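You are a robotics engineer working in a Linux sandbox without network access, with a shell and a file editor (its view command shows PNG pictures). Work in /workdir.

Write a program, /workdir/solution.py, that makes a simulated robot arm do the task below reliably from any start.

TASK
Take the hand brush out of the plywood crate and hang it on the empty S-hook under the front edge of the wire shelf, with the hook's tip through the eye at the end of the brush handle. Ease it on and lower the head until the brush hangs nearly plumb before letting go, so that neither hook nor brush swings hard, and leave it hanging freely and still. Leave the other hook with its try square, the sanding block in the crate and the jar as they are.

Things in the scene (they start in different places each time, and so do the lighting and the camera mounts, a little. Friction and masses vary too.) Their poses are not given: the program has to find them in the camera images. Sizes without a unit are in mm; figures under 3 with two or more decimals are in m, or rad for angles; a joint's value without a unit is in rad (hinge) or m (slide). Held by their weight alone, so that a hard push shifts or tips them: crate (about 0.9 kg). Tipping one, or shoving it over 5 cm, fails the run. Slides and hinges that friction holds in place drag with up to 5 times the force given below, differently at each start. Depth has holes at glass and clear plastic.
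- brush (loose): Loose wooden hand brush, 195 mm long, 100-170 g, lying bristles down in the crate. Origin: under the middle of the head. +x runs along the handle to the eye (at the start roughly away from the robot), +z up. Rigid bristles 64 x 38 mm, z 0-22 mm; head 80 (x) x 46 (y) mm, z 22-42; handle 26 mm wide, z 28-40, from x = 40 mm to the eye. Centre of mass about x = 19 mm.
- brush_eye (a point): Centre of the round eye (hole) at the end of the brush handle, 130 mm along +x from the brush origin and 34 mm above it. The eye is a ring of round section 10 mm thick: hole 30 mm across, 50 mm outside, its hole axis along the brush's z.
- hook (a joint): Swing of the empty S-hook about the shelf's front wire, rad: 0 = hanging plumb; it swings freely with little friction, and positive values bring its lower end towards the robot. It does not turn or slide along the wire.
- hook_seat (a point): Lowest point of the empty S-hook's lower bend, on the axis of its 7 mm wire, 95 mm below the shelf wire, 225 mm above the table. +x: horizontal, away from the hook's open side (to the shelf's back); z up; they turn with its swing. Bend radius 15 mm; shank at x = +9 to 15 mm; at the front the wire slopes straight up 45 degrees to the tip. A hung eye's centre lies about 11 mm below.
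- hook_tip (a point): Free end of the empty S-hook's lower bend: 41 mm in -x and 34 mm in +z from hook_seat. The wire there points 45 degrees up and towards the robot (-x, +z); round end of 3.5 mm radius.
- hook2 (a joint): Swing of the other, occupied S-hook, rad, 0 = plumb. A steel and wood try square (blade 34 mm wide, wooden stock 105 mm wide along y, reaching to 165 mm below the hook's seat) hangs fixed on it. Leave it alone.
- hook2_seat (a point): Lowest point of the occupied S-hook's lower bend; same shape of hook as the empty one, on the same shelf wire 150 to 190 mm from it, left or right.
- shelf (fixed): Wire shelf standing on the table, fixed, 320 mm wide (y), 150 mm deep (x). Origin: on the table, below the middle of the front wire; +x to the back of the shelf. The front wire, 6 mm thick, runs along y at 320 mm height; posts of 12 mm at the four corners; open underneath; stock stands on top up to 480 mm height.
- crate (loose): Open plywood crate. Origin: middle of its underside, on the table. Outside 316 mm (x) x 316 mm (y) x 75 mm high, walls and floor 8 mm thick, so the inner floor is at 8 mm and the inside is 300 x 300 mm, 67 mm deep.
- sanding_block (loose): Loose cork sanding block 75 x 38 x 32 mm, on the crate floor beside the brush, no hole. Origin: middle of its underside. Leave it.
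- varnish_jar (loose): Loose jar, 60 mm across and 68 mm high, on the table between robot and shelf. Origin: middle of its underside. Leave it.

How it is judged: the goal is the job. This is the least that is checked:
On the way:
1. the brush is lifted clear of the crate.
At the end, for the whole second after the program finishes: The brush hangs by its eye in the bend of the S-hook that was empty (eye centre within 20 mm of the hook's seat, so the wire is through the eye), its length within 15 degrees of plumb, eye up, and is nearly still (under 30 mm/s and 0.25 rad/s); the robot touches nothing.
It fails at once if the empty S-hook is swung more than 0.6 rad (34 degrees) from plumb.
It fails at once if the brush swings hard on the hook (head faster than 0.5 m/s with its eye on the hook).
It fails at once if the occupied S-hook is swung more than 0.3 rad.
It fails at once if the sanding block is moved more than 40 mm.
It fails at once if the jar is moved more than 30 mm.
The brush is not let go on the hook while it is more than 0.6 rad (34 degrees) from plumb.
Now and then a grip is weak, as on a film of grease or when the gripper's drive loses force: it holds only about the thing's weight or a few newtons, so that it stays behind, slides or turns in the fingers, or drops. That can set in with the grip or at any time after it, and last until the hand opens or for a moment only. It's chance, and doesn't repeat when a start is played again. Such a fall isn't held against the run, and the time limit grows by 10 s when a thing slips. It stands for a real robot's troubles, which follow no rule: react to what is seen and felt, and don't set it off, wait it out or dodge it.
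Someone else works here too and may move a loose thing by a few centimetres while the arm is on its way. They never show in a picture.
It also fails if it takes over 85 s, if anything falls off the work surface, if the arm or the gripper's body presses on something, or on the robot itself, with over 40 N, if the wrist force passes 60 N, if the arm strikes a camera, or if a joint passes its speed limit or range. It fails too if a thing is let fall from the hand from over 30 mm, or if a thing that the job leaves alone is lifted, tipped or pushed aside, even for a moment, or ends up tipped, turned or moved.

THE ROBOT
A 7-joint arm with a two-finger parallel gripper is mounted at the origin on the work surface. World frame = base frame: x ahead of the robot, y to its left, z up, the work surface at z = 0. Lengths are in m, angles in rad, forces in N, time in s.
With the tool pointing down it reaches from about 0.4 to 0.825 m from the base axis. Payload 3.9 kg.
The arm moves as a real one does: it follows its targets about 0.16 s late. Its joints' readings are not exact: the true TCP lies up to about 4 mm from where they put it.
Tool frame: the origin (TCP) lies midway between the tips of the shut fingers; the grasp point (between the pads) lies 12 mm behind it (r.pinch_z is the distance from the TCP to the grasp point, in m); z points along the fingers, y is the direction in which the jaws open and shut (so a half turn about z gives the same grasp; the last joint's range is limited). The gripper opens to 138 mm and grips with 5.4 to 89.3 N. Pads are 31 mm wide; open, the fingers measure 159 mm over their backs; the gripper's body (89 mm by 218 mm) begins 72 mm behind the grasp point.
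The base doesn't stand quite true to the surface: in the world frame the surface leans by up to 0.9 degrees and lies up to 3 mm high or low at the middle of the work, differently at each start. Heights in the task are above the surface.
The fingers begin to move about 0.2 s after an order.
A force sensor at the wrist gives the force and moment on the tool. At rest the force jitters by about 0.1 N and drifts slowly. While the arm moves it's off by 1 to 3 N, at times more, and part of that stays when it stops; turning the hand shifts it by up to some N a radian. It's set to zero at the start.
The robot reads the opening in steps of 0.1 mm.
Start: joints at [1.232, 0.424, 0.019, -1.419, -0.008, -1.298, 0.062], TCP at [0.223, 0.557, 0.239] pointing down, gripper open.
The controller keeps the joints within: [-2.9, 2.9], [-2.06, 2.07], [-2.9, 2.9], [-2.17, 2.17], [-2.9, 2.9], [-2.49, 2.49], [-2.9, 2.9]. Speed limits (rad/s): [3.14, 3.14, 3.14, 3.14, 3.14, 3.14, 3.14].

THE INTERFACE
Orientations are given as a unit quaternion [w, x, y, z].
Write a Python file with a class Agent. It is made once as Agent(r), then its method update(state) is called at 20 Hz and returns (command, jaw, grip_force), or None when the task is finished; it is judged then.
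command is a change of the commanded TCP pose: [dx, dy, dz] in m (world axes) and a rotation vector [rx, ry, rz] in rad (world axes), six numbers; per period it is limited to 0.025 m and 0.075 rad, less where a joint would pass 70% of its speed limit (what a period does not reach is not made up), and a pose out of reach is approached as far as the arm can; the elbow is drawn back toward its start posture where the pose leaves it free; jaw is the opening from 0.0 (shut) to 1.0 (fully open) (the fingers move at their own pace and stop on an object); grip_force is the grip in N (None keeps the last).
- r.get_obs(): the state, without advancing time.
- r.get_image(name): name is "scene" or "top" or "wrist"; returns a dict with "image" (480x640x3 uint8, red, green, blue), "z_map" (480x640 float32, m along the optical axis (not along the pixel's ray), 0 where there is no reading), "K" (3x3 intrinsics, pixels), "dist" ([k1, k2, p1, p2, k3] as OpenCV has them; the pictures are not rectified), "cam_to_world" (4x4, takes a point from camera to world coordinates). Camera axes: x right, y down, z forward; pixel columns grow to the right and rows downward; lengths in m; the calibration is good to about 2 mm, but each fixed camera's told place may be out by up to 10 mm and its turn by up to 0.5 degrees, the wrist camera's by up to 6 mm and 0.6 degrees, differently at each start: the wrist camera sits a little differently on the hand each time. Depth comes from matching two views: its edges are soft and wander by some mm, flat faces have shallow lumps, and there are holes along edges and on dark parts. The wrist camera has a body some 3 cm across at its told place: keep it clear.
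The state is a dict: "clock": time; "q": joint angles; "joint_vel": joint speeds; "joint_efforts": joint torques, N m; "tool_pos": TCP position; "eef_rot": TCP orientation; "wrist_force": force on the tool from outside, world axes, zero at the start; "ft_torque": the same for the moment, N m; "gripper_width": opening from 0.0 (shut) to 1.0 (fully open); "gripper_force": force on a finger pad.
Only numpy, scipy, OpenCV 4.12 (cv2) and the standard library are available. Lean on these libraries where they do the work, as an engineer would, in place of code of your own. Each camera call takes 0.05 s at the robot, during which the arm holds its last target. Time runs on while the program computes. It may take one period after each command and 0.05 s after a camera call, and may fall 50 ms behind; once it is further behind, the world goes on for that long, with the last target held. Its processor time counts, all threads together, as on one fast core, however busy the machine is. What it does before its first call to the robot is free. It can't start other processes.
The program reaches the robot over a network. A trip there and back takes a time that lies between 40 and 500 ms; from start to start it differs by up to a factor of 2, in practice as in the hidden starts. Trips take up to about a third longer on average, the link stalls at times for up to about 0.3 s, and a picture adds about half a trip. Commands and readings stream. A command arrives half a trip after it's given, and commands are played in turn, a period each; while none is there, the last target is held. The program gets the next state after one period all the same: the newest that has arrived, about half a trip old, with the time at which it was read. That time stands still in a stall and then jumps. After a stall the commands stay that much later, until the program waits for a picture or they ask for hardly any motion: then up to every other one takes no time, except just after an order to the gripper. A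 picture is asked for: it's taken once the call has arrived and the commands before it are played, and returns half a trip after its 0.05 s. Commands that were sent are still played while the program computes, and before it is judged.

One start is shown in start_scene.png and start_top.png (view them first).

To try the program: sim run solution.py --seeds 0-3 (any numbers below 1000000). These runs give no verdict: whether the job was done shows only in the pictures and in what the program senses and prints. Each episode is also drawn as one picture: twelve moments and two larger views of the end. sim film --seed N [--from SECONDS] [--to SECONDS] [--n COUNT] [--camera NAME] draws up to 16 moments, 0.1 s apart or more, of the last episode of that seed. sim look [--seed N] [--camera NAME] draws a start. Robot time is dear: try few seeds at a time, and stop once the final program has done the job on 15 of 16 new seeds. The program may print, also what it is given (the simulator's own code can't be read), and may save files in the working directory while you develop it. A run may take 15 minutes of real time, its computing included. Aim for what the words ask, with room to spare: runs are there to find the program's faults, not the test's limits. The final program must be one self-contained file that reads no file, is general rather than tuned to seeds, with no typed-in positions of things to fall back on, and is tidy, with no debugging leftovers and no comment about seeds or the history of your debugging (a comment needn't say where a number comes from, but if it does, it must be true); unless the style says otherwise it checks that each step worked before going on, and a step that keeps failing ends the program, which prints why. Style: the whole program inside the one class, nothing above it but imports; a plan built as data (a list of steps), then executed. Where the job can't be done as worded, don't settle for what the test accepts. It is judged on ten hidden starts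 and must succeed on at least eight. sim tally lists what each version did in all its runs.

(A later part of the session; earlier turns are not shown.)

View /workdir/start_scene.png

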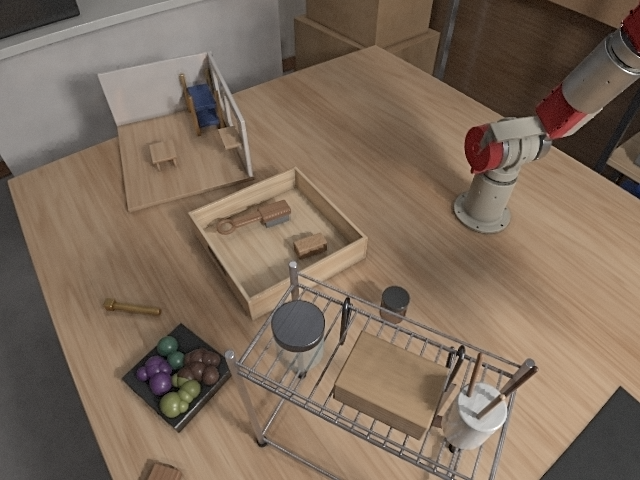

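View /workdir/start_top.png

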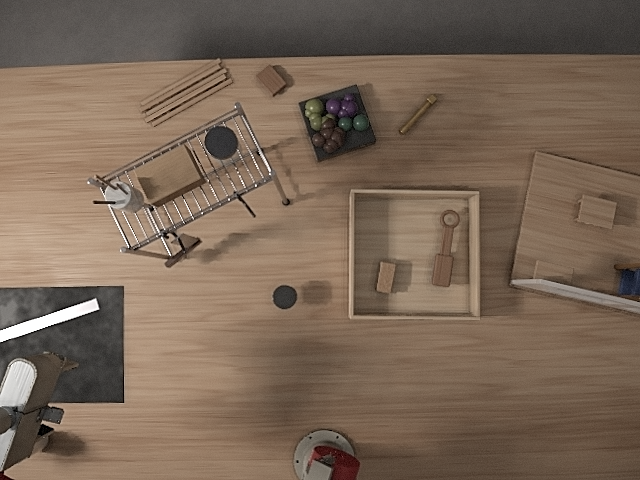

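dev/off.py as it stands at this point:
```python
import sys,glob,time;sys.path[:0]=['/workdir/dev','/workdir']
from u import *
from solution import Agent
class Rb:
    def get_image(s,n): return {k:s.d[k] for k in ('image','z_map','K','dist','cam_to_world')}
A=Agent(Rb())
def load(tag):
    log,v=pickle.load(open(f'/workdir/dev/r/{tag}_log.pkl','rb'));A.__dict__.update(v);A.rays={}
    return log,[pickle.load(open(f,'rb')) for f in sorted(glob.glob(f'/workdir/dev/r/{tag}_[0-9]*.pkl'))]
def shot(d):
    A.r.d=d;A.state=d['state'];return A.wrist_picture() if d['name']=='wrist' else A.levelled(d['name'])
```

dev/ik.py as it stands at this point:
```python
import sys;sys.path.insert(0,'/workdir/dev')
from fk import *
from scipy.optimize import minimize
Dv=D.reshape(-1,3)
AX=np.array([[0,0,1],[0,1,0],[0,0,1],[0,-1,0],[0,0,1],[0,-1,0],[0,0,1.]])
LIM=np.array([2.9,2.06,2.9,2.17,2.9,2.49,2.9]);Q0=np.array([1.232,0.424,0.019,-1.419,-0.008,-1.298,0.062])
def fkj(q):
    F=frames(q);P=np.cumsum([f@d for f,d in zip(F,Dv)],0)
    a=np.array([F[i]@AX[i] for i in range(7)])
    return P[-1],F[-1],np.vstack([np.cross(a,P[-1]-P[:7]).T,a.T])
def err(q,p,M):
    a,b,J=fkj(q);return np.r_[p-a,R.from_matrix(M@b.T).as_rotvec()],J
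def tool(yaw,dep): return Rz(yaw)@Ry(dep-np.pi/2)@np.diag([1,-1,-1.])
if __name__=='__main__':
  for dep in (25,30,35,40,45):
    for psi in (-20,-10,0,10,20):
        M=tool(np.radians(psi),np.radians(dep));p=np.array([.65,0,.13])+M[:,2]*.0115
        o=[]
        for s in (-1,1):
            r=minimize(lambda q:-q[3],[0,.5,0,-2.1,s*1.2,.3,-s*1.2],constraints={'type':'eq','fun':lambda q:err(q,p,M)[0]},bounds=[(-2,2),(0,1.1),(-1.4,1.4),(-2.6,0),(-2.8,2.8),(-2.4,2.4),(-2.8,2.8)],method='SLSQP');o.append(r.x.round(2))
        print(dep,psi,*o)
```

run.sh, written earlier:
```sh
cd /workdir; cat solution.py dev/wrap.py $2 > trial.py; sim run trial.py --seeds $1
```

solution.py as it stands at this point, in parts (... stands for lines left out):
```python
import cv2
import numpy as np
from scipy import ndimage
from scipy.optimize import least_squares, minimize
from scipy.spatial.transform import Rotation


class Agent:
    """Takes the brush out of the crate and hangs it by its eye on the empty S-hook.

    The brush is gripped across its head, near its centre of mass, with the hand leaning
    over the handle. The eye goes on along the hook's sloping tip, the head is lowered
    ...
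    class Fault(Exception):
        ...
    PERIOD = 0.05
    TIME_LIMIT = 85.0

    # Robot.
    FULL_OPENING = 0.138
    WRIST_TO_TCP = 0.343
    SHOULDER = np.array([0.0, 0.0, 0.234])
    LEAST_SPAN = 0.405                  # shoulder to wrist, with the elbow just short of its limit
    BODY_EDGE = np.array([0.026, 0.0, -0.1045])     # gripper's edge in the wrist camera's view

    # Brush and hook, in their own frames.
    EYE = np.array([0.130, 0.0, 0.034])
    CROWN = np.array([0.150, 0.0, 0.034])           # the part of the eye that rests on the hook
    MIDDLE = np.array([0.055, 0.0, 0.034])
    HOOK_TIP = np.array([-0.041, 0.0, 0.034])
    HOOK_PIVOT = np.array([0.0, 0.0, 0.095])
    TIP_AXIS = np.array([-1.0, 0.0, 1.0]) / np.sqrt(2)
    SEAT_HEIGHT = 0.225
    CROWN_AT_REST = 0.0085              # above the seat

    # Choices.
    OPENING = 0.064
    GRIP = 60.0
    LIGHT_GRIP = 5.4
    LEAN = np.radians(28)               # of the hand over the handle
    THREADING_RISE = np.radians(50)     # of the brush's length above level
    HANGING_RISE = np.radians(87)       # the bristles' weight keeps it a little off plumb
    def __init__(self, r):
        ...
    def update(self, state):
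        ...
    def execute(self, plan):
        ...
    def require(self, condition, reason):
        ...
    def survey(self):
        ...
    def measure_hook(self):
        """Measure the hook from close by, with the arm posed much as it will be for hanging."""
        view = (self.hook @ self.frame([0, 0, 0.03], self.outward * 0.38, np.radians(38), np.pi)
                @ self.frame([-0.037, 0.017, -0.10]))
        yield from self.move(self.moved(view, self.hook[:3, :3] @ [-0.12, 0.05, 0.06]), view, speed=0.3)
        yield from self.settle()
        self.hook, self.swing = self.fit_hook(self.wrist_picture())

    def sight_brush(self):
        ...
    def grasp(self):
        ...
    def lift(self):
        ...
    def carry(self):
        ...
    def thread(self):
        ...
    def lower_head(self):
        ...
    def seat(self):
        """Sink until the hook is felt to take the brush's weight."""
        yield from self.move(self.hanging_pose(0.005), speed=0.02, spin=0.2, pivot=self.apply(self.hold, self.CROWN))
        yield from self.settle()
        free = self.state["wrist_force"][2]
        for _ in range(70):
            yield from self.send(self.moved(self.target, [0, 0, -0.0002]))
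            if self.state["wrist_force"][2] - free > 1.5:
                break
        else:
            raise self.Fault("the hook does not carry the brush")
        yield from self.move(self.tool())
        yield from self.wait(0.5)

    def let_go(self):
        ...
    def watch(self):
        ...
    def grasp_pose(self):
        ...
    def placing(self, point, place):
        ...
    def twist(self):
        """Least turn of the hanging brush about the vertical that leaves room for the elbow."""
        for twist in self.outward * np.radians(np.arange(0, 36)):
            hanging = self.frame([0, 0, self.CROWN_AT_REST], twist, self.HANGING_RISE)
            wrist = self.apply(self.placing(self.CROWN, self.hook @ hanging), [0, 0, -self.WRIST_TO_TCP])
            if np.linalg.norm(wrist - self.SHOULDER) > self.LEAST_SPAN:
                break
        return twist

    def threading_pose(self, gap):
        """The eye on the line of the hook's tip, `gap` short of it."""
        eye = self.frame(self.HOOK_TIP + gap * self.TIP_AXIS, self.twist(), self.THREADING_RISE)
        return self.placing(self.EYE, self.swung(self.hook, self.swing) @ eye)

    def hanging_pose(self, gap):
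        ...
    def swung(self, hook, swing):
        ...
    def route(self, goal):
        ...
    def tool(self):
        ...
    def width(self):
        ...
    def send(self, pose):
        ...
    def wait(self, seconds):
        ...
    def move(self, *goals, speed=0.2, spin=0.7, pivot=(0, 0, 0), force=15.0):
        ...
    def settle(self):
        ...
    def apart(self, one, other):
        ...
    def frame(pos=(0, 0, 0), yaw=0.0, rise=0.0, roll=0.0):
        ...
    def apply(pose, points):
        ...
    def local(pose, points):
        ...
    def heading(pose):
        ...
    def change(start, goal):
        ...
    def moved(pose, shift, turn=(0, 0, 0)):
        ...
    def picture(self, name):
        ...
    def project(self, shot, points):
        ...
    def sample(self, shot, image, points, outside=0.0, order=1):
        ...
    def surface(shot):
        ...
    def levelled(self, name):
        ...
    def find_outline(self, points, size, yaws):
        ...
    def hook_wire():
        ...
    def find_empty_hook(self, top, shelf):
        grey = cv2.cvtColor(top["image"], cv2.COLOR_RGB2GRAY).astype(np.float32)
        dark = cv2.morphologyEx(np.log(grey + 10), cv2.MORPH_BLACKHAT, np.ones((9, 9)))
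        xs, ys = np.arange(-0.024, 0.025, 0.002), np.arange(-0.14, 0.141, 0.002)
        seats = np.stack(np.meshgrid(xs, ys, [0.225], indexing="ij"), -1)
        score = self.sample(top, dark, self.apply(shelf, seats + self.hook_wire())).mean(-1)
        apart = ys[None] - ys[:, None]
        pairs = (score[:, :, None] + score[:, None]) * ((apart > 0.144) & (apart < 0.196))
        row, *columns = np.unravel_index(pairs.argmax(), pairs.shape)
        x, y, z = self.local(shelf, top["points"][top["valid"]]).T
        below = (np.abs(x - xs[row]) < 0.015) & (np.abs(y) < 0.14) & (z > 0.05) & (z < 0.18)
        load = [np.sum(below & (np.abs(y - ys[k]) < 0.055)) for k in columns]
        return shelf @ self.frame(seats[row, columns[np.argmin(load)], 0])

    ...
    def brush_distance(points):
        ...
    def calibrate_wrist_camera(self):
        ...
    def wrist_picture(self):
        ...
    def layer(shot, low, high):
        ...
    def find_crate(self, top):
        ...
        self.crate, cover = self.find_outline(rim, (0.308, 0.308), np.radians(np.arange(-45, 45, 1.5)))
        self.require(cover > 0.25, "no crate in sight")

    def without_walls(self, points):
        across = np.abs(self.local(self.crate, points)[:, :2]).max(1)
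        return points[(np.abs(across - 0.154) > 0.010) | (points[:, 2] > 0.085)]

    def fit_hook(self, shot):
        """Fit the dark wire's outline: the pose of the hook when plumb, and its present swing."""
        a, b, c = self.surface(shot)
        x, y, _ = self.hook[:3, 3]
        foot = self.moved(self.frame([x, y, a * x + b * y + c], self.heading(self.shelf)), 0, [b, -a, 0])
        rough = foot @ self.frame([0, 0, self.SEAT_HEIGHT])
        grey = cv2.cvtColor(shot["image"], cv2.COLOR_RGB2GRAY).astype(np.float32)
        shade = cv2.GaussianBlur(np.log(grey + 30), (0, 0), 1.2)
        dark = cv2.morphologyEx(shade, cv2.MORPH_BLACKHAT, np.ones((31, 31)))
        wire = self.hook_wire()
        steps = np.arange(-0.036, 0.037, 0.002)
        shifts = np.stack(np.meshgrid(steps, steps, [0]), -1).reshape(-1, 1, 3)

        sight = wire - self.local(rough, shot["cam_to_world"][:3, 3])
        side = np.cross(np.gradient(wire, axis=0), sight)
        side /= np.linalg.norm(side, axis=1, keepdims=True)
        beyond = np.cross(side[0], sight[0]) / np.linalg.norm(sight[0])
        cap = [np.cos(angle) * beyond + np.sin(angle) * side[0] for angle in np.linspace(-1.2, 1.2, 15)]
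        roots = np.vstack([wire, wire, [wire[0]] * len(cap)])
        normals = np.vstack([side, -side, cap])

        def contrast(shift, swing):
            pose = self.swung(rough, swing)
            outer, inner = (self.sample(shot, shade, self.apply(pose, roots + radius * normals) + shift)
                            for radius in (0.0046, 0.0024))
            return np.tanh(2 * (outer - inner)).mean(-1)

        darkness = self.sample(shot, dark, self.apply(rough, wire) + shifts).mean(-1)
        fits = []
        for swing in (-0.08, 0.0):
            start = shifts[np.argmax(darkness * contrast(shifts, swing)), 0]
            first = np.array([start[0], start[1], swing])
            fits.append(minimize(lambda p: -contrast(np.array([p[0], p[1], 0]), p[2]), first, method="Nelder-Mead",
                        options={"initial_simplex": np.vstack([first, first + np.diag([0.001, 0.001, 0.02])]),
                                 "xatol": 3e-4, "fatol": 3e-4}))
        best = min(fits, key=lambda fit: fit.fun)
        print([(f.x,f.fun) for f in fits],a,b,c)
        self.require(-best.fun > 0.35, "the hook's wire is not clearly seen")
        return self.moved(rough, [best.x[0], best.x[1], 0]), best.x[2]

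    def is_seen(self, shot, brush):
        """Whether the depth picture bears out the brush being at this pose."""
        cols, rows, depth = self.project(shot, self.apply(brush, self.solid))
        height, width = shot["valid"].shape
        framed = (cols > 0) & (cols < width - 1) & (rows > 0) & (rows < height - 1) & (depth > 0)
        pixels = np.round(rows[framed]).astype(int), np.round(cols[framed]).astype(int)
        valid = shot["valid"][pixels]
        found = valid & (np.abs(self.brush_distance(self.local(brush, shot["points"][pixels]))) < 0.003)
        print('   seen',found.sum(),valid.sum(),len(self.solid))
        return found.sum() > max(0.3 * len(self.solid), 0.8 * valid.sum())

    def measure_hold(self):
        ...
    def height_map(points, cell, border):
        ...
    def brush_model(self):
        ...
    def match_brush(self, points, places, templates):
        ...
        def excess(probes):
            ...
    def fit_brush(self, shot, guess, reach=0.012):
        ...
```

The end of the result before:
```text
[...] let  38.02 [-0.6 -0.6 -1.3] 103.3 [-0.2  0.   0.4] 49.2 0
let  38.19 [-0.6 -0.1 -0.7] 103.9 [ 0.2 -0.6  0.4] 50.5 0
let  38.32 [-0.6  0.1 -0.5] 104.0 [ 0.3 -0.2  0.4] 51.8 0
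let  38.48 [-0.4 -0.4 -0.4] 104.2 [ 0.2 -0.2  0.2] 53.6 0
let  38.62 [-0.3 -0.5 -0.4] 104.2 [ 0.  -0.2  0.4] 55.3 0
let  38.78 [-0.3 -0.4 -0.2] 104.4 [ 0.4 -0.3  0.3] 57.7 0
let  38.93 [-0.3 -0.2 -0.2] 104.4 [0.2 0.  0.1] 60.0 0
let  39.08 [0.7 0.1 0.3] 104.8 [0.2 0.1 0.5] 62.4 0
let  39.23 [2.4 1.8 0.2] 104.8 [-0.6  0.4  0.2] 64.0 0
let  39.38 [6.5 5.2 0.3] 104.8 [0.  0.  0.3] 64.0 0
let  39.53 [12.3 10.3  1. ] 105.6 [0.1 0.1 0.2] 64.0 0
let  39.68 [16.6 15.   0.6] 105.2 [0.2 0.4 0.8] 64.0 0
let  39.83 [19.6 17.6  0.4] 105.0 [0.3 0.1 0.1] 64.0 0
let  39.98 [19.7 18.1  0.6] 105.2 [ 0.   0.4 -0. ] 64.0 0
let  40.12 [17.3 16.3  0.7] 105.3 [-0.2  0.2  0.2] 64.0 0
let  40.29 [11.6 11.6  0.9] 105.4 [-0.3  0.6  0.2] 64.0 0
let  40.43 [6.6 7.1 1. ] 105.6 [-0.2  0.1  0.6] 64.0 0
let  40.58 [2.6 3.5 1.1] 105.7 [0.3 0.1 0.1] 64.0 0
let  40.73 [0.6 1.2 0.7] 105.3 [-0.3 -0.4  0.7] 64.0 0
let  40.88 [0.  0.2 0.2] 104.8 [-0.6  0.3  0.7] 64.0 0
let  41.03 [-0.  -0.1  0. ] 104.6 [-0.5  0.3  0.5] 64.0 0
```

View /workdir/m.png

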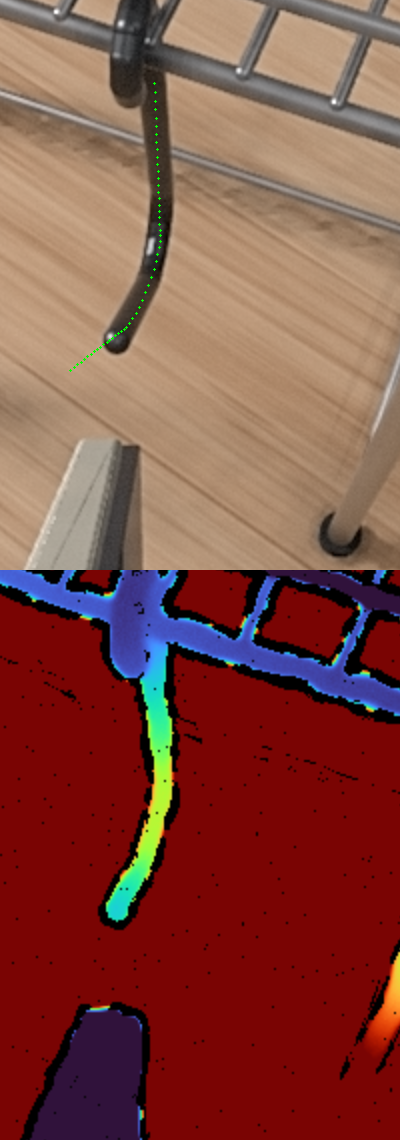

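```bash
cd /workdir; cat > dev/hk2.py <<'E'
from off import *
log,D=load('46638');d=[d for d in D if d['step']=='measure the hook'][0];s=shot(d)
print(A.local(A.hook,d['hook'][:3,3]))
I=np.full((900,1500,3),255,'u1')
for key,c in (('valid',(200,200,200)),('smooth',(0,0,200))):
    P=A.local(A.hook,s['points'][s[key]]);P=P[(abs(P[:,0])<.07)&(P[:,2]>-.03)&(P[:,2]<.14)]
    for x,y,z in P[abs(P[:,1])<.015]: cv2.circle(I,(int(350+x*5000),int(720-z*5000)),1,c,-1)
    for x,y,z in P[(abs(P[:,1])<.07)&(P[:,2]<.115)]: cv2.circle(I,(int(1100-y*5000),int(450-x*5000)),1,c,-1)
for sw,c in ((0,(0,160,0)),(-.1,(255,0,0))):
  for x,y,z in A.apply(A.swung(np.eye(4),sw),A.hook_wire()): cv2.circle(I,(int(350+x*5000),int(720-z*5000)),2,c,-1)
cv2.circle(I,(350,720-475),15,(0,160,0),1);cv2.line(I,(750,450),(1450,450),(0,160,0));cv2.line(I,(1100,100),(1100,800),(0,160,0))
cv2.imwrite('/workdir/m.png',I)
E
python3 dev/hk2.py
```

View /workdir/m.png

```text
[ 0.0079 -0.0143 -0.0008]
```

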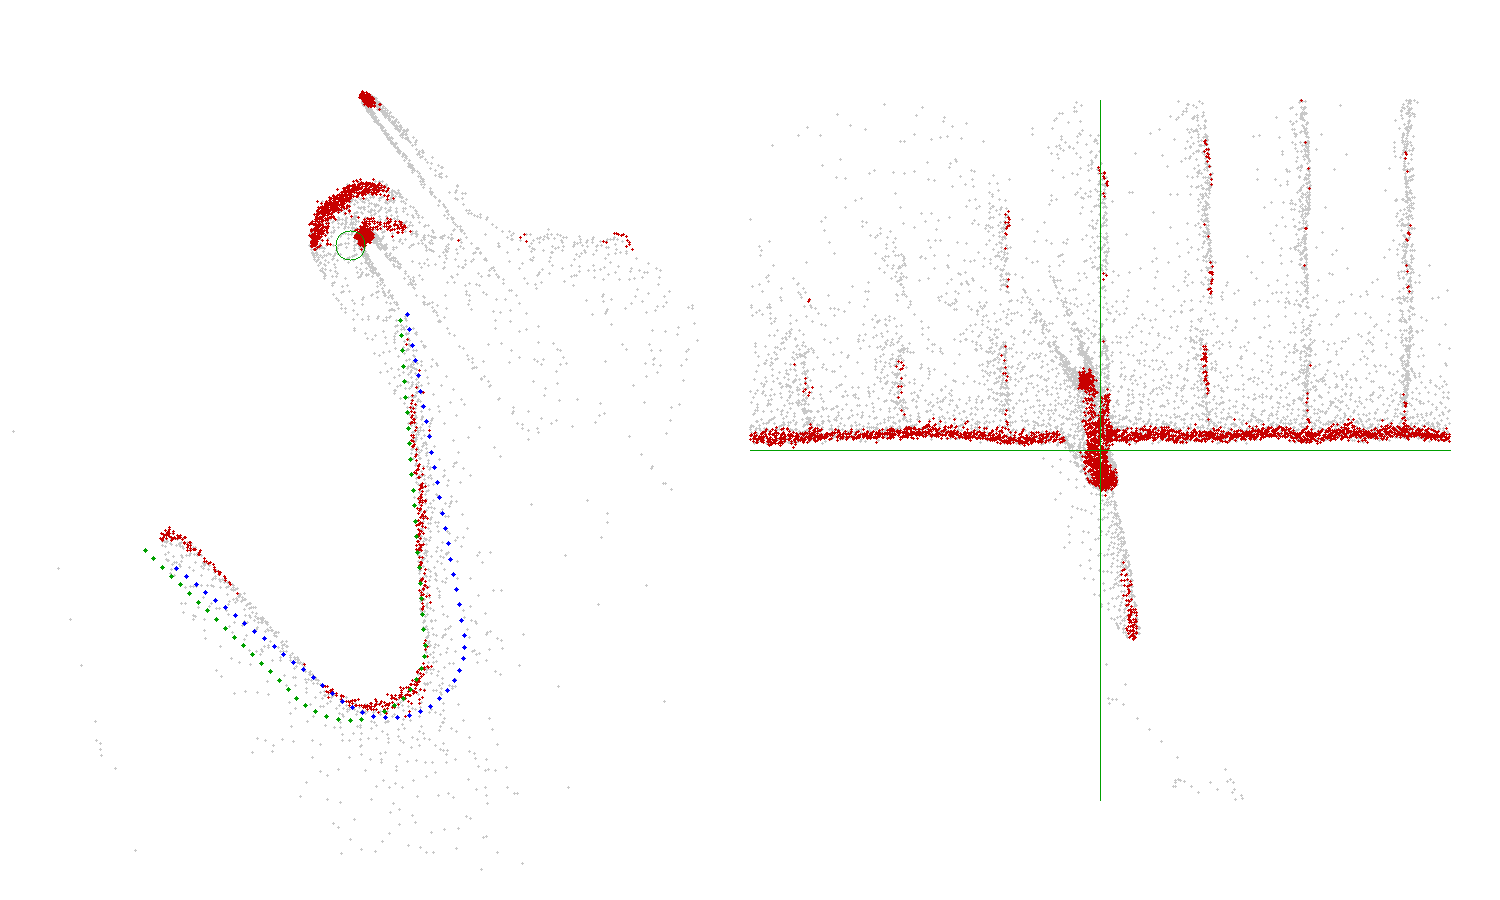

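```bash
cd /workdir; python3 - <<'E'
s=open('solution.py').read()
a=s.index('    def fit_hook');b=s.index('    def is_seen')
s=s[:a]+'''    def fit_hook(self, shot):
        """Pose of the hook's seat, from the depth points on its wire."""
        a, b, c = self.surface(shot)
        x, y, _ = self.hook[:3, 3]
        foot = self.moved(self.frame([x, y, a * x + b * y + c], self.heading(self.shelf)), 0, [b, -a, 0])
        rough = foot @ self.frame([0, 0, self.SEAT_HEIGHT])
        points = self.local(rough, shot["points"][shot["smooth"]])
        points = points[(np.abs(points - [-0.013, 0, 0.033]) < [0.07, 0.05, 0.045]).all(1)]
        self.require(len(points) > 60, "no hook in sight")
        sight = points - self.local(rough, shot["cam_to_world"][:3, 3])
        points += 0.0025 * sight / np.linalg.norm(sight, axis=1, keepdims=True)     # skin to axis
        cloud, wire = KDTree(points), self.hook_wire()

        def cover(model, within):
            return np.mean(cloud.query(model, distance_upper_bound=within)[0] < within, axis=-1)

        steps = np.arange(-0.036, 0.037, 0.003)
        shifts = np.stack(np.meshgrid(steps, steps, [0]), -1).reshape(-1, 1, 3)
        start = shifts[cover(wire + shifts, 0.006).argmax(), 0]
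        axis = KDTree(np.linspace(wire[:-1], wire[1:], 8).reshape(-1, 3))
        fit = least_squares(lambda p: axis.query(self.local(self.frame(p[:3], p[3]), points))[0],
                            [*start, 0.0], loss="cauchy", f_scale=0.002, x_scale=[0.01, 0.01, 0.01, 0.3]).x
        found = self.frame(fit[:3], fit[3])
        print(fit, len(points), cover(self.apply(found, wire), 0.004))
        self.require(cover(self.apply(found, wire), 0.004) > 0.55 and abs(fit[3]) < 0.6,
                     "the hook's wire is not clearly seen")
        return rough @ found

'''+s[b:]
s=s.replace("import least_squares, minimize\n","import least_squares\nfrom scipy.spatial import KDTree\n")
s=s.replace("self.hook, self.swing = self.fit_hook","self.hook = self.fit_hook").replace("self.swung(self.hook, self.swing) @ eye","self.hook @ eye")
a=s.index('    def swung');b=s.index('    def route');s=s[:a]+s[b:]
s=s.replace("    HOOK_PIVOT = np.array([0.0, 0.0, 0.095])\n","")
s=s.replace("""        for twist in self.outward * np.radians(np.arange(0, 36)):
""","""        limit = np.radians(31) - self.outward * (self.heading(self.hook) - self.heading(self.shelf))
        for twist in self.outward * np.linspace(0, limit, 20):
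""").replace("LEAST_SPAN = 0.405","LEAST_SPAN = 0.400")
s=s.replace("        yield from self.move(self.tool())\n        yield from self.wait(0.5)","        yield from self.move(self.moved(self.tool(), [0, 0, 0.0003]))\n        yield from self.wait(0.2)")
s=s.replace("range(14)","range(5)")
s=s.replace("""        score = self.sample(top, dark, self.apply(shelf, seats + self.hook_wire())).mean(-1)
""","""        wires = [self.apply(self.frame(yaw=yaw), self.hook_wire()[::2]) for yaw in np.linspace(-0.3, 0.3, 5)]
        score = np.max([self.sample(top, dark, self.apply(shelf, seats + wire)).mean(-1) for wire in wires], 0)
""")
s=s.replace("        print('   seen',found.sum(),valid.sum(),len(self.solid))\n","        if found.sum()<.93*valid.sum() or found.sum()<200: print('   seen',found.sum(),valid.sum())\n")
open('solution.py','w').write(s)
E
sh dev/run.sh 2,5,8,9
```

```text
seed 2: ran (44.8 s, 0.29 s of it while the program computed)
  peaks (forces smoothed over 0.04 s; joint_speed as a share of its limit): {'wrist_N': 7.27, 'joint_speed': 0.64}
  printed:
    tag 22912
    [  1.6] survey           q [ 1.23  0.43  0.03 -1.42 -0.01 -1.29  0.07] F [ 0.3 -0.2 -0.1] w 138.0 g 0 
    [0.008 0.014 0.001 0.192] 288 0.6666666666666666
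    [  6.4] measure the hook q [ 1.75 -0.34 -1.42 -1.85 -0.12 -0.71 -0.36] F [ 0.3 -0.3 -0.5] w 64.0 g 0 
    [ 10.0] sight the brush  q [ 2.58 -1.03 -1.92 -1.07 -0.73 -2.01  0.45] F [ 0.2 -0.5 -0.5] w 64.0 g 0 
       seen 217 251
    [ 16.1] grasp            q [ 2.4  -1.14 -1.77 -1.41 -0.8  -1.83  0.71] F [-0.1  0.  -0. ] w 46.6 g 59 tcp_b [20.2 -2.5 23.1] lean 28.4 tw 15
    [ 19.0] lift             q [ 2.39 -1.03 -1.68 -1.32 -0.71 -1.99  0.71] F [ 0.1  0.5 -1.5] w 46.6 g 59 tcp_b [18.9  3.4 23.3] lean 28.4 tw 14
    [ 22.8] carry            q [ 2.11 -0.77 -1.33 -1.97 -0.82 -1.06  0.36] F [-0.3 -0.8 -1.4] w 46.6 g 59 tcp_b [18.7  3.2 23.2] lean 28.4 tw 14
    [ 26.5] thread the eye   q [ 2.26 -0.72 -1.55 -1.95 -0.83 -0.92  0.35] F [-0.  -0.4 -1.7] w 46.6 g 59 tcp_b [19.2  3.2 23. ] lean 28.4 tw 14
    [ 30.7] lower the head   q [ 2.19 -1.16 -1.65 -2.17 -2.1  -0.44  1.09] F [ 0.1 -0.3 -1.6] w 46.6 g 59 tcp_b [19.2  2.9 22.9] lean 28.5 tw 14
    [ 35.6] seat the eye     q [ 2.25 -1.   -1.9  -2.17 -2.78 -0.28  1.83] F [-0.4  0.2  6.8] w 46.6 g 59 tcp_b [19.2  2.9 22.9] lean 28.5 tw 14
    [ 40.6] let go           q [ 2.38 -0.63 -2.15 -2.15 -2.59  0.04  1.88] F [ 0.1 -0.3 -0.4] w 64.0 g 0 
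    40.6 True [ -0.901   1.498 -10.471] [ 2.373 -1.022] 3.974027336781936
    41.1 True [ -0.912   1.246 -10.249] [ 2.396 -1.402] 4.124875018322361
    41.6 True [ -0.938   1.106 -10.292] [ 2.361 -1.78 ] 3.7471365351089023
    42.2 True [ -0.832   1.027 -10.111] [ 2.445 -1.781] 3.8404375384223752
    42.7 True [ -0.907   1.272 -10.209] [ 2.422 -1.565] 3.8556553065896213
    [ 43.2] watch it hang    q [ 2.38 -0.63 -2.15 -2.15 -2.59  0.04  1.88] F [ 0.4 -0.1 -0.6] w 64.0 g 0 
    Done: the brush hangs still on the hook.
seed 5: ran (43.95 s, 0.3 s of it while the program computed)
  peaks (forces smoothed over 0.04 s; joint_speed as a share of its limit): {'wrist_N': 3.3, 'joint_speed': 0.55}
  printed:
    tag 84208
    [  1.3] survey           q [ 1.24  0.42  0.03 -1.43 -0.   -1.29  0.06] F [-0.  -0.4 -0.1] w 138.0 g 0 
    [0.009 0.024 0.002 0.19 ] 500 0.9629629629629629
    [  6.4] measure the hook q [ 1.13  0.1  -0.3  -1.92 -0.69 -0.79  1.31] F [ 0.1 -0.1  0.1] w 64.0 g 0 
    [ 10.7] sight the brush  q [-0.3   0.93 -0.09 -0.94 -0.1  -1.74 -0.37] F [ 0.6 -0.3 -0.3] w 64.0 g 0 
    [ 16.4] grasp            q [-0.35  0.88 -0.01 -1.32 -0.14 -1.42 -0.25] F [ 0.7 -0.4  1.5] w 46.0 g 37 tcp_b [20.9  0.1 21.6] lean 27.8 tw -22
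    [ 18.5] lift             q [-0.36  0.76  0.01 -1.24 -0.14 -1.62 -0.27] F [ 0.7 -0.6 -1.1] w 46.0 g 37 tcp_b [19.6  2.2 21.3] lean 27.7 tw -22
    [ 22.7] carry            q [ 0.63  0.15  0.08 -2.04 -0.34 -0.64  0.83] F [-0.1 -0.3 -0.9] w 46.0 g 37 tcp_b [20.4  2.8 21.2] lean 27.6 tw -22
    [ 26.3] thread the eye   q [ 0.77  0.29 -0.1  -1.97 -0.28 -0.55  0.78] F [-0.  -0.4 -1. ] w 46.0 g 37 tcp_b [20.1  2.8 21.2] lean 27.6 tw -22
    [ 30.7] lower the head   q [ 1.41  0.89 -0.83 -2.12  0.32  0.46  0.61] F [ 0.  -0.2 -1. ] w 46.0 g 37 tcp_b [20.3  2.  21.1] lean 27.6 tw -22
    [ 35.5] seat the eye     q [ 1.32  0.82 -0.69 -2.12  0.48  0.5   0.37] F [ 0.2 -0.2 -1.1] w 46.0 g 37 tcp_b [20.3  2.  21.1] lean 27.6 tw -22
    [ 40.5] let go           q [ 1.35  0.65 -0.74 -2.08  0.43  0.11  0.29] F [-0.1 -0.5  0.2] w 64.0 g 0 
    40.5 True [ -0.363   2.421 -14.529] [2.626 0.298] -15.95500392525277
    40.9 True [ -1.576  -2.282 -14.241] [ 2.639 -0.029] -15.461323509441383
    41.3 True [ -1.415  -1.907 -14.282] [2.783 0.411] -15.529460281290415
    41.7 True [ -1.872  -2.584 -14.628] [ 2.367 -0.353] -14.827128641850367
    42.1 True [ -1.785  -2.744 -14.529] [ 2.489 -0.256] -15.08661811939201
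    [ 42.5] watch it hang    q [ 1.35  0.65 -0.74 -2.08  0.43  0.11  0.29] F [-0.1 -0.4  0. ] w 64.0 g 0 
    Done: the brush hangs still on the hook.
seed 8: ran (45.0 s, 0.31 s of it while the program computed)
  peaks (forces smoothed over 0.04 s; joint_speed as a share of its limit): {'wrist_N': 3.86, 'joint_speed': 0.56}
  printed:
    tag 37124
    [  1.6] survey           q [ 1.24  0.43  0.03 -1.43 -0.   -1.29  0.06] F [ 0.5  0.7 -1.1] w 138.0 g 0 
    [-0.003  0.013  0.002  0.218] 440 0.9629629629629629
    [  5.9] measure the hook q [ 1.18  0.04 -0.32 -1.98 -0.7  -0.74  1.22] F [ 0.2  0.4 -1.6] w 64.0 g 0 
    [ 10.1] sight the brush  q [-0.01  0.8  -0.15 -1.19 -0.05 -1.62 -0.34] F [ 0.3  0.6 -0.8] w 64.0 g 0 
    [ 16.3] grasp            q [-0.1   0.76 -0.03 -1.54 -0.09 -1.32 -0.18] F [ 0.8 -0.2  2.4] w 46.5 g 59 tcp_b [20.6 -0.  22. ] lean 27.4 tw -37
    [ 18.4] lift             q [-0.11  0.63 -0.02 -1.46 -0.1  -1.53 -0.2 ] F [ 0.7  0.5 -3.2] w 46.5 g 59 tcp_b [19.2  2.  22. ] lean 27.4 tw -39
    [ 22.5] carry            q [ 0.77  0.14  0.03 -2.06 -0.41 -0.68  1.12] F [ 0.   0.6 -3. ] w 46.5 g 59 tcp_b [19.3  2.4 21.9] lean 27.2 tw -39
    [ 26.4] thread the eye   q [ 0.91  0.29 -0.14 -2.   -0.38 -0.58  1.11] F [ 0.1  0.6 -2.6] w 46.5 g 59 tcp_b [19.4  2.2 22.1] lean 27.3 tw -39
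    [ 31.0] lower the head   q [ 1.65  1.1  -1.04 -2.12  0.17  0.3   1.1 ] F [ 0.2  0.6 -3.4] w 46.5 g 59 tcp_b [19.2  2.7 21.8] lean 27.2 tw -39
    [ 35.8] seat the eye     q [ 1.61  1.04 -0.96 -2.1   0.45  0.31  0.79] F [0.8 0.5 1. ] w 46.5 g 59 tcp_b [19.2  2.7 21.8] lean 27.2 tw -39
    [ 40.8] let go           q [ 1.59  0.78 -0.91 -2.08  0.34  0.02  0.69] F [ 0.2  1.  -1.8] w 64.0 g 0 
    40.8 True [ -0.778  -2.007 -14.265] [2.444 0.145] -12.416943368231161
    41.3 True [ -0.845  -1.716 -14.196] [2.397 0.259] -12.53662218144314
    41.8 True [ -0.814  -1.685 -14.529] [2.411 0.233] -12.386375129078225
    42.4 True [ -0.856  -1.808 -14.549] [ 2.303 -0.318] -12.725663285715068
    42.9 True [ -0.798  -1.819 -14.253] [2.433 0.083] -12.697708963255685
    [ 43.4] watch it hang    q [ 1.59  0.78 -0.91 -2.08  0.34  0.02  0.69] F [ 0.2  0.7 -1.9] w 64.0 g 0 
    Done: the brush hangs still on the hook.
seed 9: ran (46.35 s, 0.32 s of it while the program computed)
  peaks (forces smoothed over 0.04 s; joint_speed as a share of its limit): {'wrist_N': 6.25, 'joint_speed': 0.49}
  printed:
    tag 69612
    [  1.9] survey           q [ 1.24  0.42  0.03 -1.42 -0.   -1.3   0.06] F [-0.4 -0.3 -0.6] w 138.0 g 0 
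    [-0.015  0.003  0.003  0.178] 522 0.9444444444444444
    [  5.9] measure the hook q [ 1.09  0.04 -0.36 -1.98 -0.6  -0.65  1.03] F [-0.8 -0.2 -0.7] w 64.0 g 0 
       seen 263 293
    [ 10.2] sight the brush  q [-0.12  0.9  -0.07 -0.96  0.02 -1.77 -0.07] F [-0.8 -0.3 -0.2] w 64.0 g 0 
       seen 214 245
    [ 16.6] grasp            q [-0.22  0.81  0.04 -1.42  0.01 -1.4   0.08] F [-0.3 -0.7  3.8] w 46.6 g 59 tcp_b [20.6 -0.  22. ] lean 27.6 tw -39
    [ 18.7] lift             q [-0.23  0.69  0.06 -1.34  0.   -1.6   0.09] F [-0.4 -0.3 -1.8] w 46.6 g 59 tcp_b [19.9  3.2 21.9] lean 27.5 tw -41
    [ 22.6] carry            q [ 0.63  0.13  0.07 -2.07 -0.39 -0.66  1.08] F [-0.6 -0.5 -1.4] w 46.6 g 59 tcp_b [20.1  2.9 21.7] lean 27.4 tw -41
    [ 26.5] thread the eye   q [ 0.79  0.28 -0.12 -2.   -0.37 -0.57  1.08] F [-0.7 -0.1 -1.1] w 46.6 g 59 tcp_b [20.1  2.5 21.9] lean 27.5 tw -41
    [ 31.1] lower the head   q [ 1.53  1.06 -1.   -2.13  0.23  0.34  0.99] F [-0.4 -0.2 -1.2] w 46.6 g 59 tcp_b [20.   4.  21.7] lean 27.4 tw -41
    [ 36.5] seat the eye     q [ 1.48  0.98 -0.89 -2.12  0.48  0.38  0.68] F [-1.  -0.7  3.6] w 46.6 g 59 tcp_b [20.   4.  21.7] lean 27.4 tw -41
    [ 41.5] let go           q [ 1.46  0.74 -0.87 -2.1   0.37  0.07  0.6 ] F [-0.5 -0.3 -0.6] w 64.0 g 0 
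    41.5 True [ -1.065  -0.71  -15.024] [2.381 0.63 ] 0.6438680477751523
    42.2 True [ -0.958  -0.642 -14.847] [2.424 0.43 ] 0.6735431571062447
    42.8 True [ -0.959  -0.582 -14.766] [2.379 0.247] 0.30609779818377053
    43.4 True [ -1.204  -0.773 -15.12 ] [2.266 0.042] -0.07578985756386507
    44.0 True [ -1.148  -0.816 -14.996] [ 2.259 -0.069] -0.16003784871750393
    [ 44.7] watch it hang    q [ 1.46  0.74 -0.87 -2.1   0.37  0.06  0.6 ] F [-0.4 -0.3 -0.6] w 64.0 g 0 
    Done: the brush hangs still on the hook.
seed 2 drawn, picture: /workdir/pics/film_20_2.png
seed 5 drawn, picture: /workdir/pics/film_20_5.png
seed 8 drawn, picture: /workdir/pics/film_20_8.png
seed 9 drawn, picture: /workdir/pics/film_20_9.png
4 run
```

```bash
cd /workdir; cat > dev/t4.py <<'E'
from off import *
import ik
from scipy.spatial.transform import Rotation as R
log,D=load('22912')
q=ik.Q0.copy()
for i,(n,s,t,o) in enumerate(log[:130]):
    for it in range(2):
        e,J=ik.err(q,t[:3,3],t[:3,:3]);Jp=J.T@np.linalg.inv(J@J.T+1e-4*np.eye(6));q=np.clip(q+Jp@e+(np.eye(7)-Jp@J)@(ik.Q0-q)*.0075,-ik.LIM,ik.LIM)
    if i%7==0: print(n[:7],log[i+8][1]['q'].round(2),q.round(2),t[:3,3].round(2))
log,D=load('84208')
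print([(round(s['tool_pos'][2]*1e3,1),round(s['wrist_force'][2],1)) for n,s,t,o in log[::3] if n=='seat the eye'].__repr__().replace('np.float64',''))
print([round(s['gripper_force']) for n,s,t,o in log if n in('grasp',)][-30:])
I=np.full((700,1500,3),255,'u1')
for j,d in enumerate([[d for d in D if d['step']==n][0] for n in('grasp','lift','watch it hang')]):
    s=shot(d);B=A.fit_brush(s,d['brush'] if d['hold'] is None else A.tool()@d['hold']);P=A.local(B,s['points'][s['smooth']]);P=P[A.brush_distance(P)<.008]
    print(A.local(A.tool(),A.apply(B,[A.EYE,[.02,0,.034]])),(A.tool()[:3,:3].T@B[:3,1]))
    for x,y,z in P[::2]:
        c=(0,0,200) if x<.035 else (200,0,0) if x<.1 else (0,150,0)
        if x<.1: I[int(300-z*6000),int(250+500*j-y*6000)]=c
        I[int(520-y*2400),int(110+500*j+x*2400)]=c
    cv2.rectangle(I,(250+500*j-138,48),(250+500*j+138,168),0);cv2.rectangle(I,(250+500*j-78,60),(250+500*j+78,132),0)
    cv2.rectangle(I,(14+500*j,465),(206+500*j,575),0);cv2.circle(I,(422+500*j,520),60,0);cv2.circle(I,(422+500*j,520),36,0)
cv2.imwrite('/workdir/m.png',I)
E
python3 dev/t4.py
```

View /workdir/m.png

```text
survey [ 1.23  0.43  0.03 -1.42 -0.01 -1.29  0.07] [ 1.23  0.43  0.02 -1.42 -0.   -1.29  0.06] [0.22 0.56 0.23]
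measure [ 1.23  0.41  0.02 -1.43 -0.01 -1.28  0.06] [ 1.23  0.4   0.01 -1.46 -0.   -1.27  0.06] [0.22 0.55 0.24]
measure [ 1.22  0.3  -0.03 -1.57 -0.01 -1.2   0.05] [ 1.21  0.25 -0.06 -1.63 -0.01 -1.16  0.05] [0.25 0.48 0.25]
measure [ 1.18  0.07 -0.14 -1.8  -0.04 -1.07  0.02] [ 1.16  0.   -0.17 -1.87 -0.04 -1.02  0.01] [0.29 0.36 0.29]
measure [ 1.08 -0.19 -0.3  -1.96 -0.07 -0.97 -0.08] [ 1.07 -0.25 -0.35 -2.01 -0.07 -0.93 -0.11] [0.35 0.22 0.32]
measure [ 1.   -0.37 -0.52 -2.   -0.06 -0.92 -0.27] [ 1.02 -0.38 -0.57 -2.   -0.07 -0.9  -0.28] [0.39 0.11 0.35]
measure [ 0.95 -0.4  -0.67 -1.97  0.02 -0.9  -0.44] [ 1.06 -0.41 -0.74 -1.96 -0.05 -0.87 -0.38] [0.42 0.05 0.37]
measure [ 1.19 -0.23 -1.08 -1.88  0.23 -0.82 -0.7 ] [ 1.49 -0.28 -1.24 -1.88  0.04 -0.75 -0.5 ] [0.49 0.04 0.33]
measure [ 1.75 -0.23 -1.55 -1.84  0.14 -0.73 -0.6 ] [ 1.86 -0.33 -1.53 -1.85 -0.11 -0.69 -0.37] [0.54 0.03 0.31]
measure [ 1.79 -0.27 -1.54 -1.84  0.04 -0.71 -0.51] [ 1.86 -0.36 -1.5  -1.85 -0.16 -0.69 -0.33] [0.54 0.03 0.31]
measure [ 1.78 -0.29 -1.49 -1.84 -0.01 -0.71 -0.45] [ 1.85 -0.37 -1.47 -1.85 -0.2  -0.7  -0.3 ] [0.54 0.03 0.31]
measure [ 1.77 -0.31 -1.45 -1.84 -0.06 -0.71 -0.41] [ 1.84 -0.39 -1.45 -1.86 -0.23 -0.7  -0.27] [0.54 0.03 0.31]
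measure [ 1.76 -0.33 -1.43 -1.85 -0.1  -0.71 -0.38] [ 1.84 -0.41 -1.44 -1.86 -0.26 -0.71 -0.25] [0.54 0.03 0.31]
measure [ 1.75 -0.36 -1.4  -1.85 -0.15 -0.72 -0.33] [ 1.84 -0.42 -1.42 -1.86 -0.28 -0.71 -0.23] [0.54 0.03 0.31]
sight t [ 1.75 -0.36 -1.4  -1.85 -0.16 -0.72 -0.33] [ 1.75 -0.42 -1.34 -1.86 -0.27 -0.74 -0.23] [0.53 0.03 0.32]
sight t [ 1.75 -0.36 -1.41 -1.85 -0.17 -0.78 -0.29] [ 1.75 -0.41 -1.37 -1.85 -0.27 -0.84 -0.19] [0.51 0.   0.31]
sight t [ 1.8  -0.36 -1.51 -1.83 -0.22 -0.97 -0.18] [ 1.82 -0.4  -1.5  -1.82 -0.3  -1.06 -0.08] [ 0.47 -0.06  0.27]
sight t [ 1.99 -0.44 -1.68 -1.77 -0.35 -1.22  0.04] [ 2.08 -0.51 -1.72 -1.72 -0.42 -1.33  0.14] [ 0.45 -0.12  0.22]
sight t [ 2.3  -0.67 -1.88 -1.54 -0.51 -1.54  0.28] [ 2.39 -0.75 -1.91 -1.45 -0.56 -1.65  0.34] [ 0.51 -0.16  0.17]
[((111.9), (-1.0)), ((111.8), (-1.3)), ((111.7), (-1.1)), ((111.4), (-1.1)), ((110.7), (-1.7)), ((111.1), (-1.3)), ((111.1), (-1.1)), ((111.1), (-1.3)), ((111.0), (-1.1)), ((110.9), (-1.2)), ((110.8), (-0.6)), ((110.3), (-0.9)), ((109.7), (-1.2)), ((109.2), (-0.9)), ((108.6), (-1.3)), ((108.0), (-1.0)), ((107.4), (-1.0)), ((106.9), (-1.2)), ((106.3), (-0.9)), ((105.8), (-1.3)), ((105.2), (-0.6)), ((104.7), (-0.8)), ((104.1), (-0.7)), ((103.6), (-1.1)), ((103.2), (0.3)), ((103.0), (1.3)), ((102.9), (3.1)), ((101.8), (2.7)), ((101.5), (1.4)), ((101.6), (-0.9))]
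[0, 0, 0, 0, 0, 0, 0, 0, 0, 0, 0, 0, 0, 0, 0, 0, 0, 0, 0, 0, 59, 59, 59, 59, 59, 59, 59, 41, 37, 37]
[[ 0.1145  0.0008 -0.0159]
 [ 0.0171 -0.002   0.0351]] [ 0.0203 -0.9997 -0.0159]
[[ 0.0918 -0.0001 -0.0627]
 [-0.0055  0.0022 -0.0115]] [-0.0193 -0.9998  0.0084]
[[ 0.1074 -0.0035 -0.0485]
 [ 0.0272  0.0008  0.0267]] [-0.1018 -0.9935 -0.0514]
```

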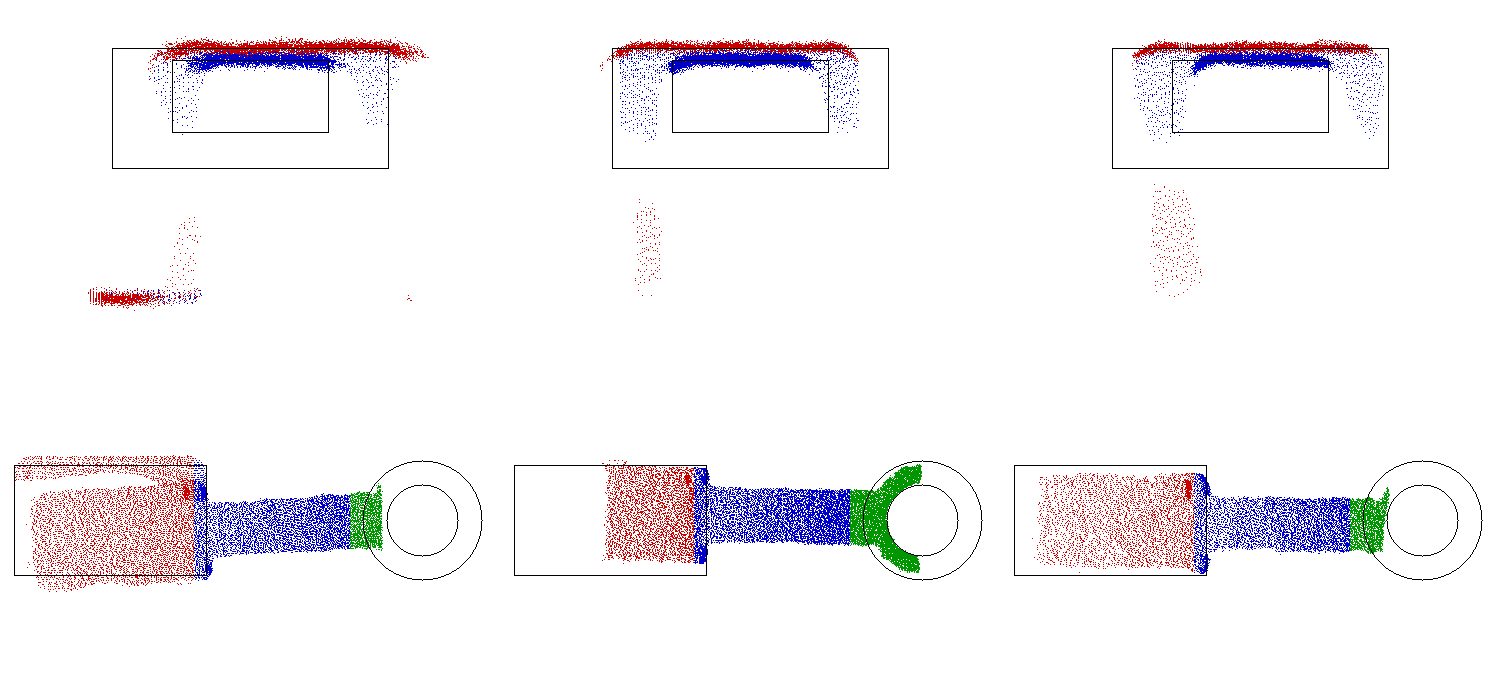

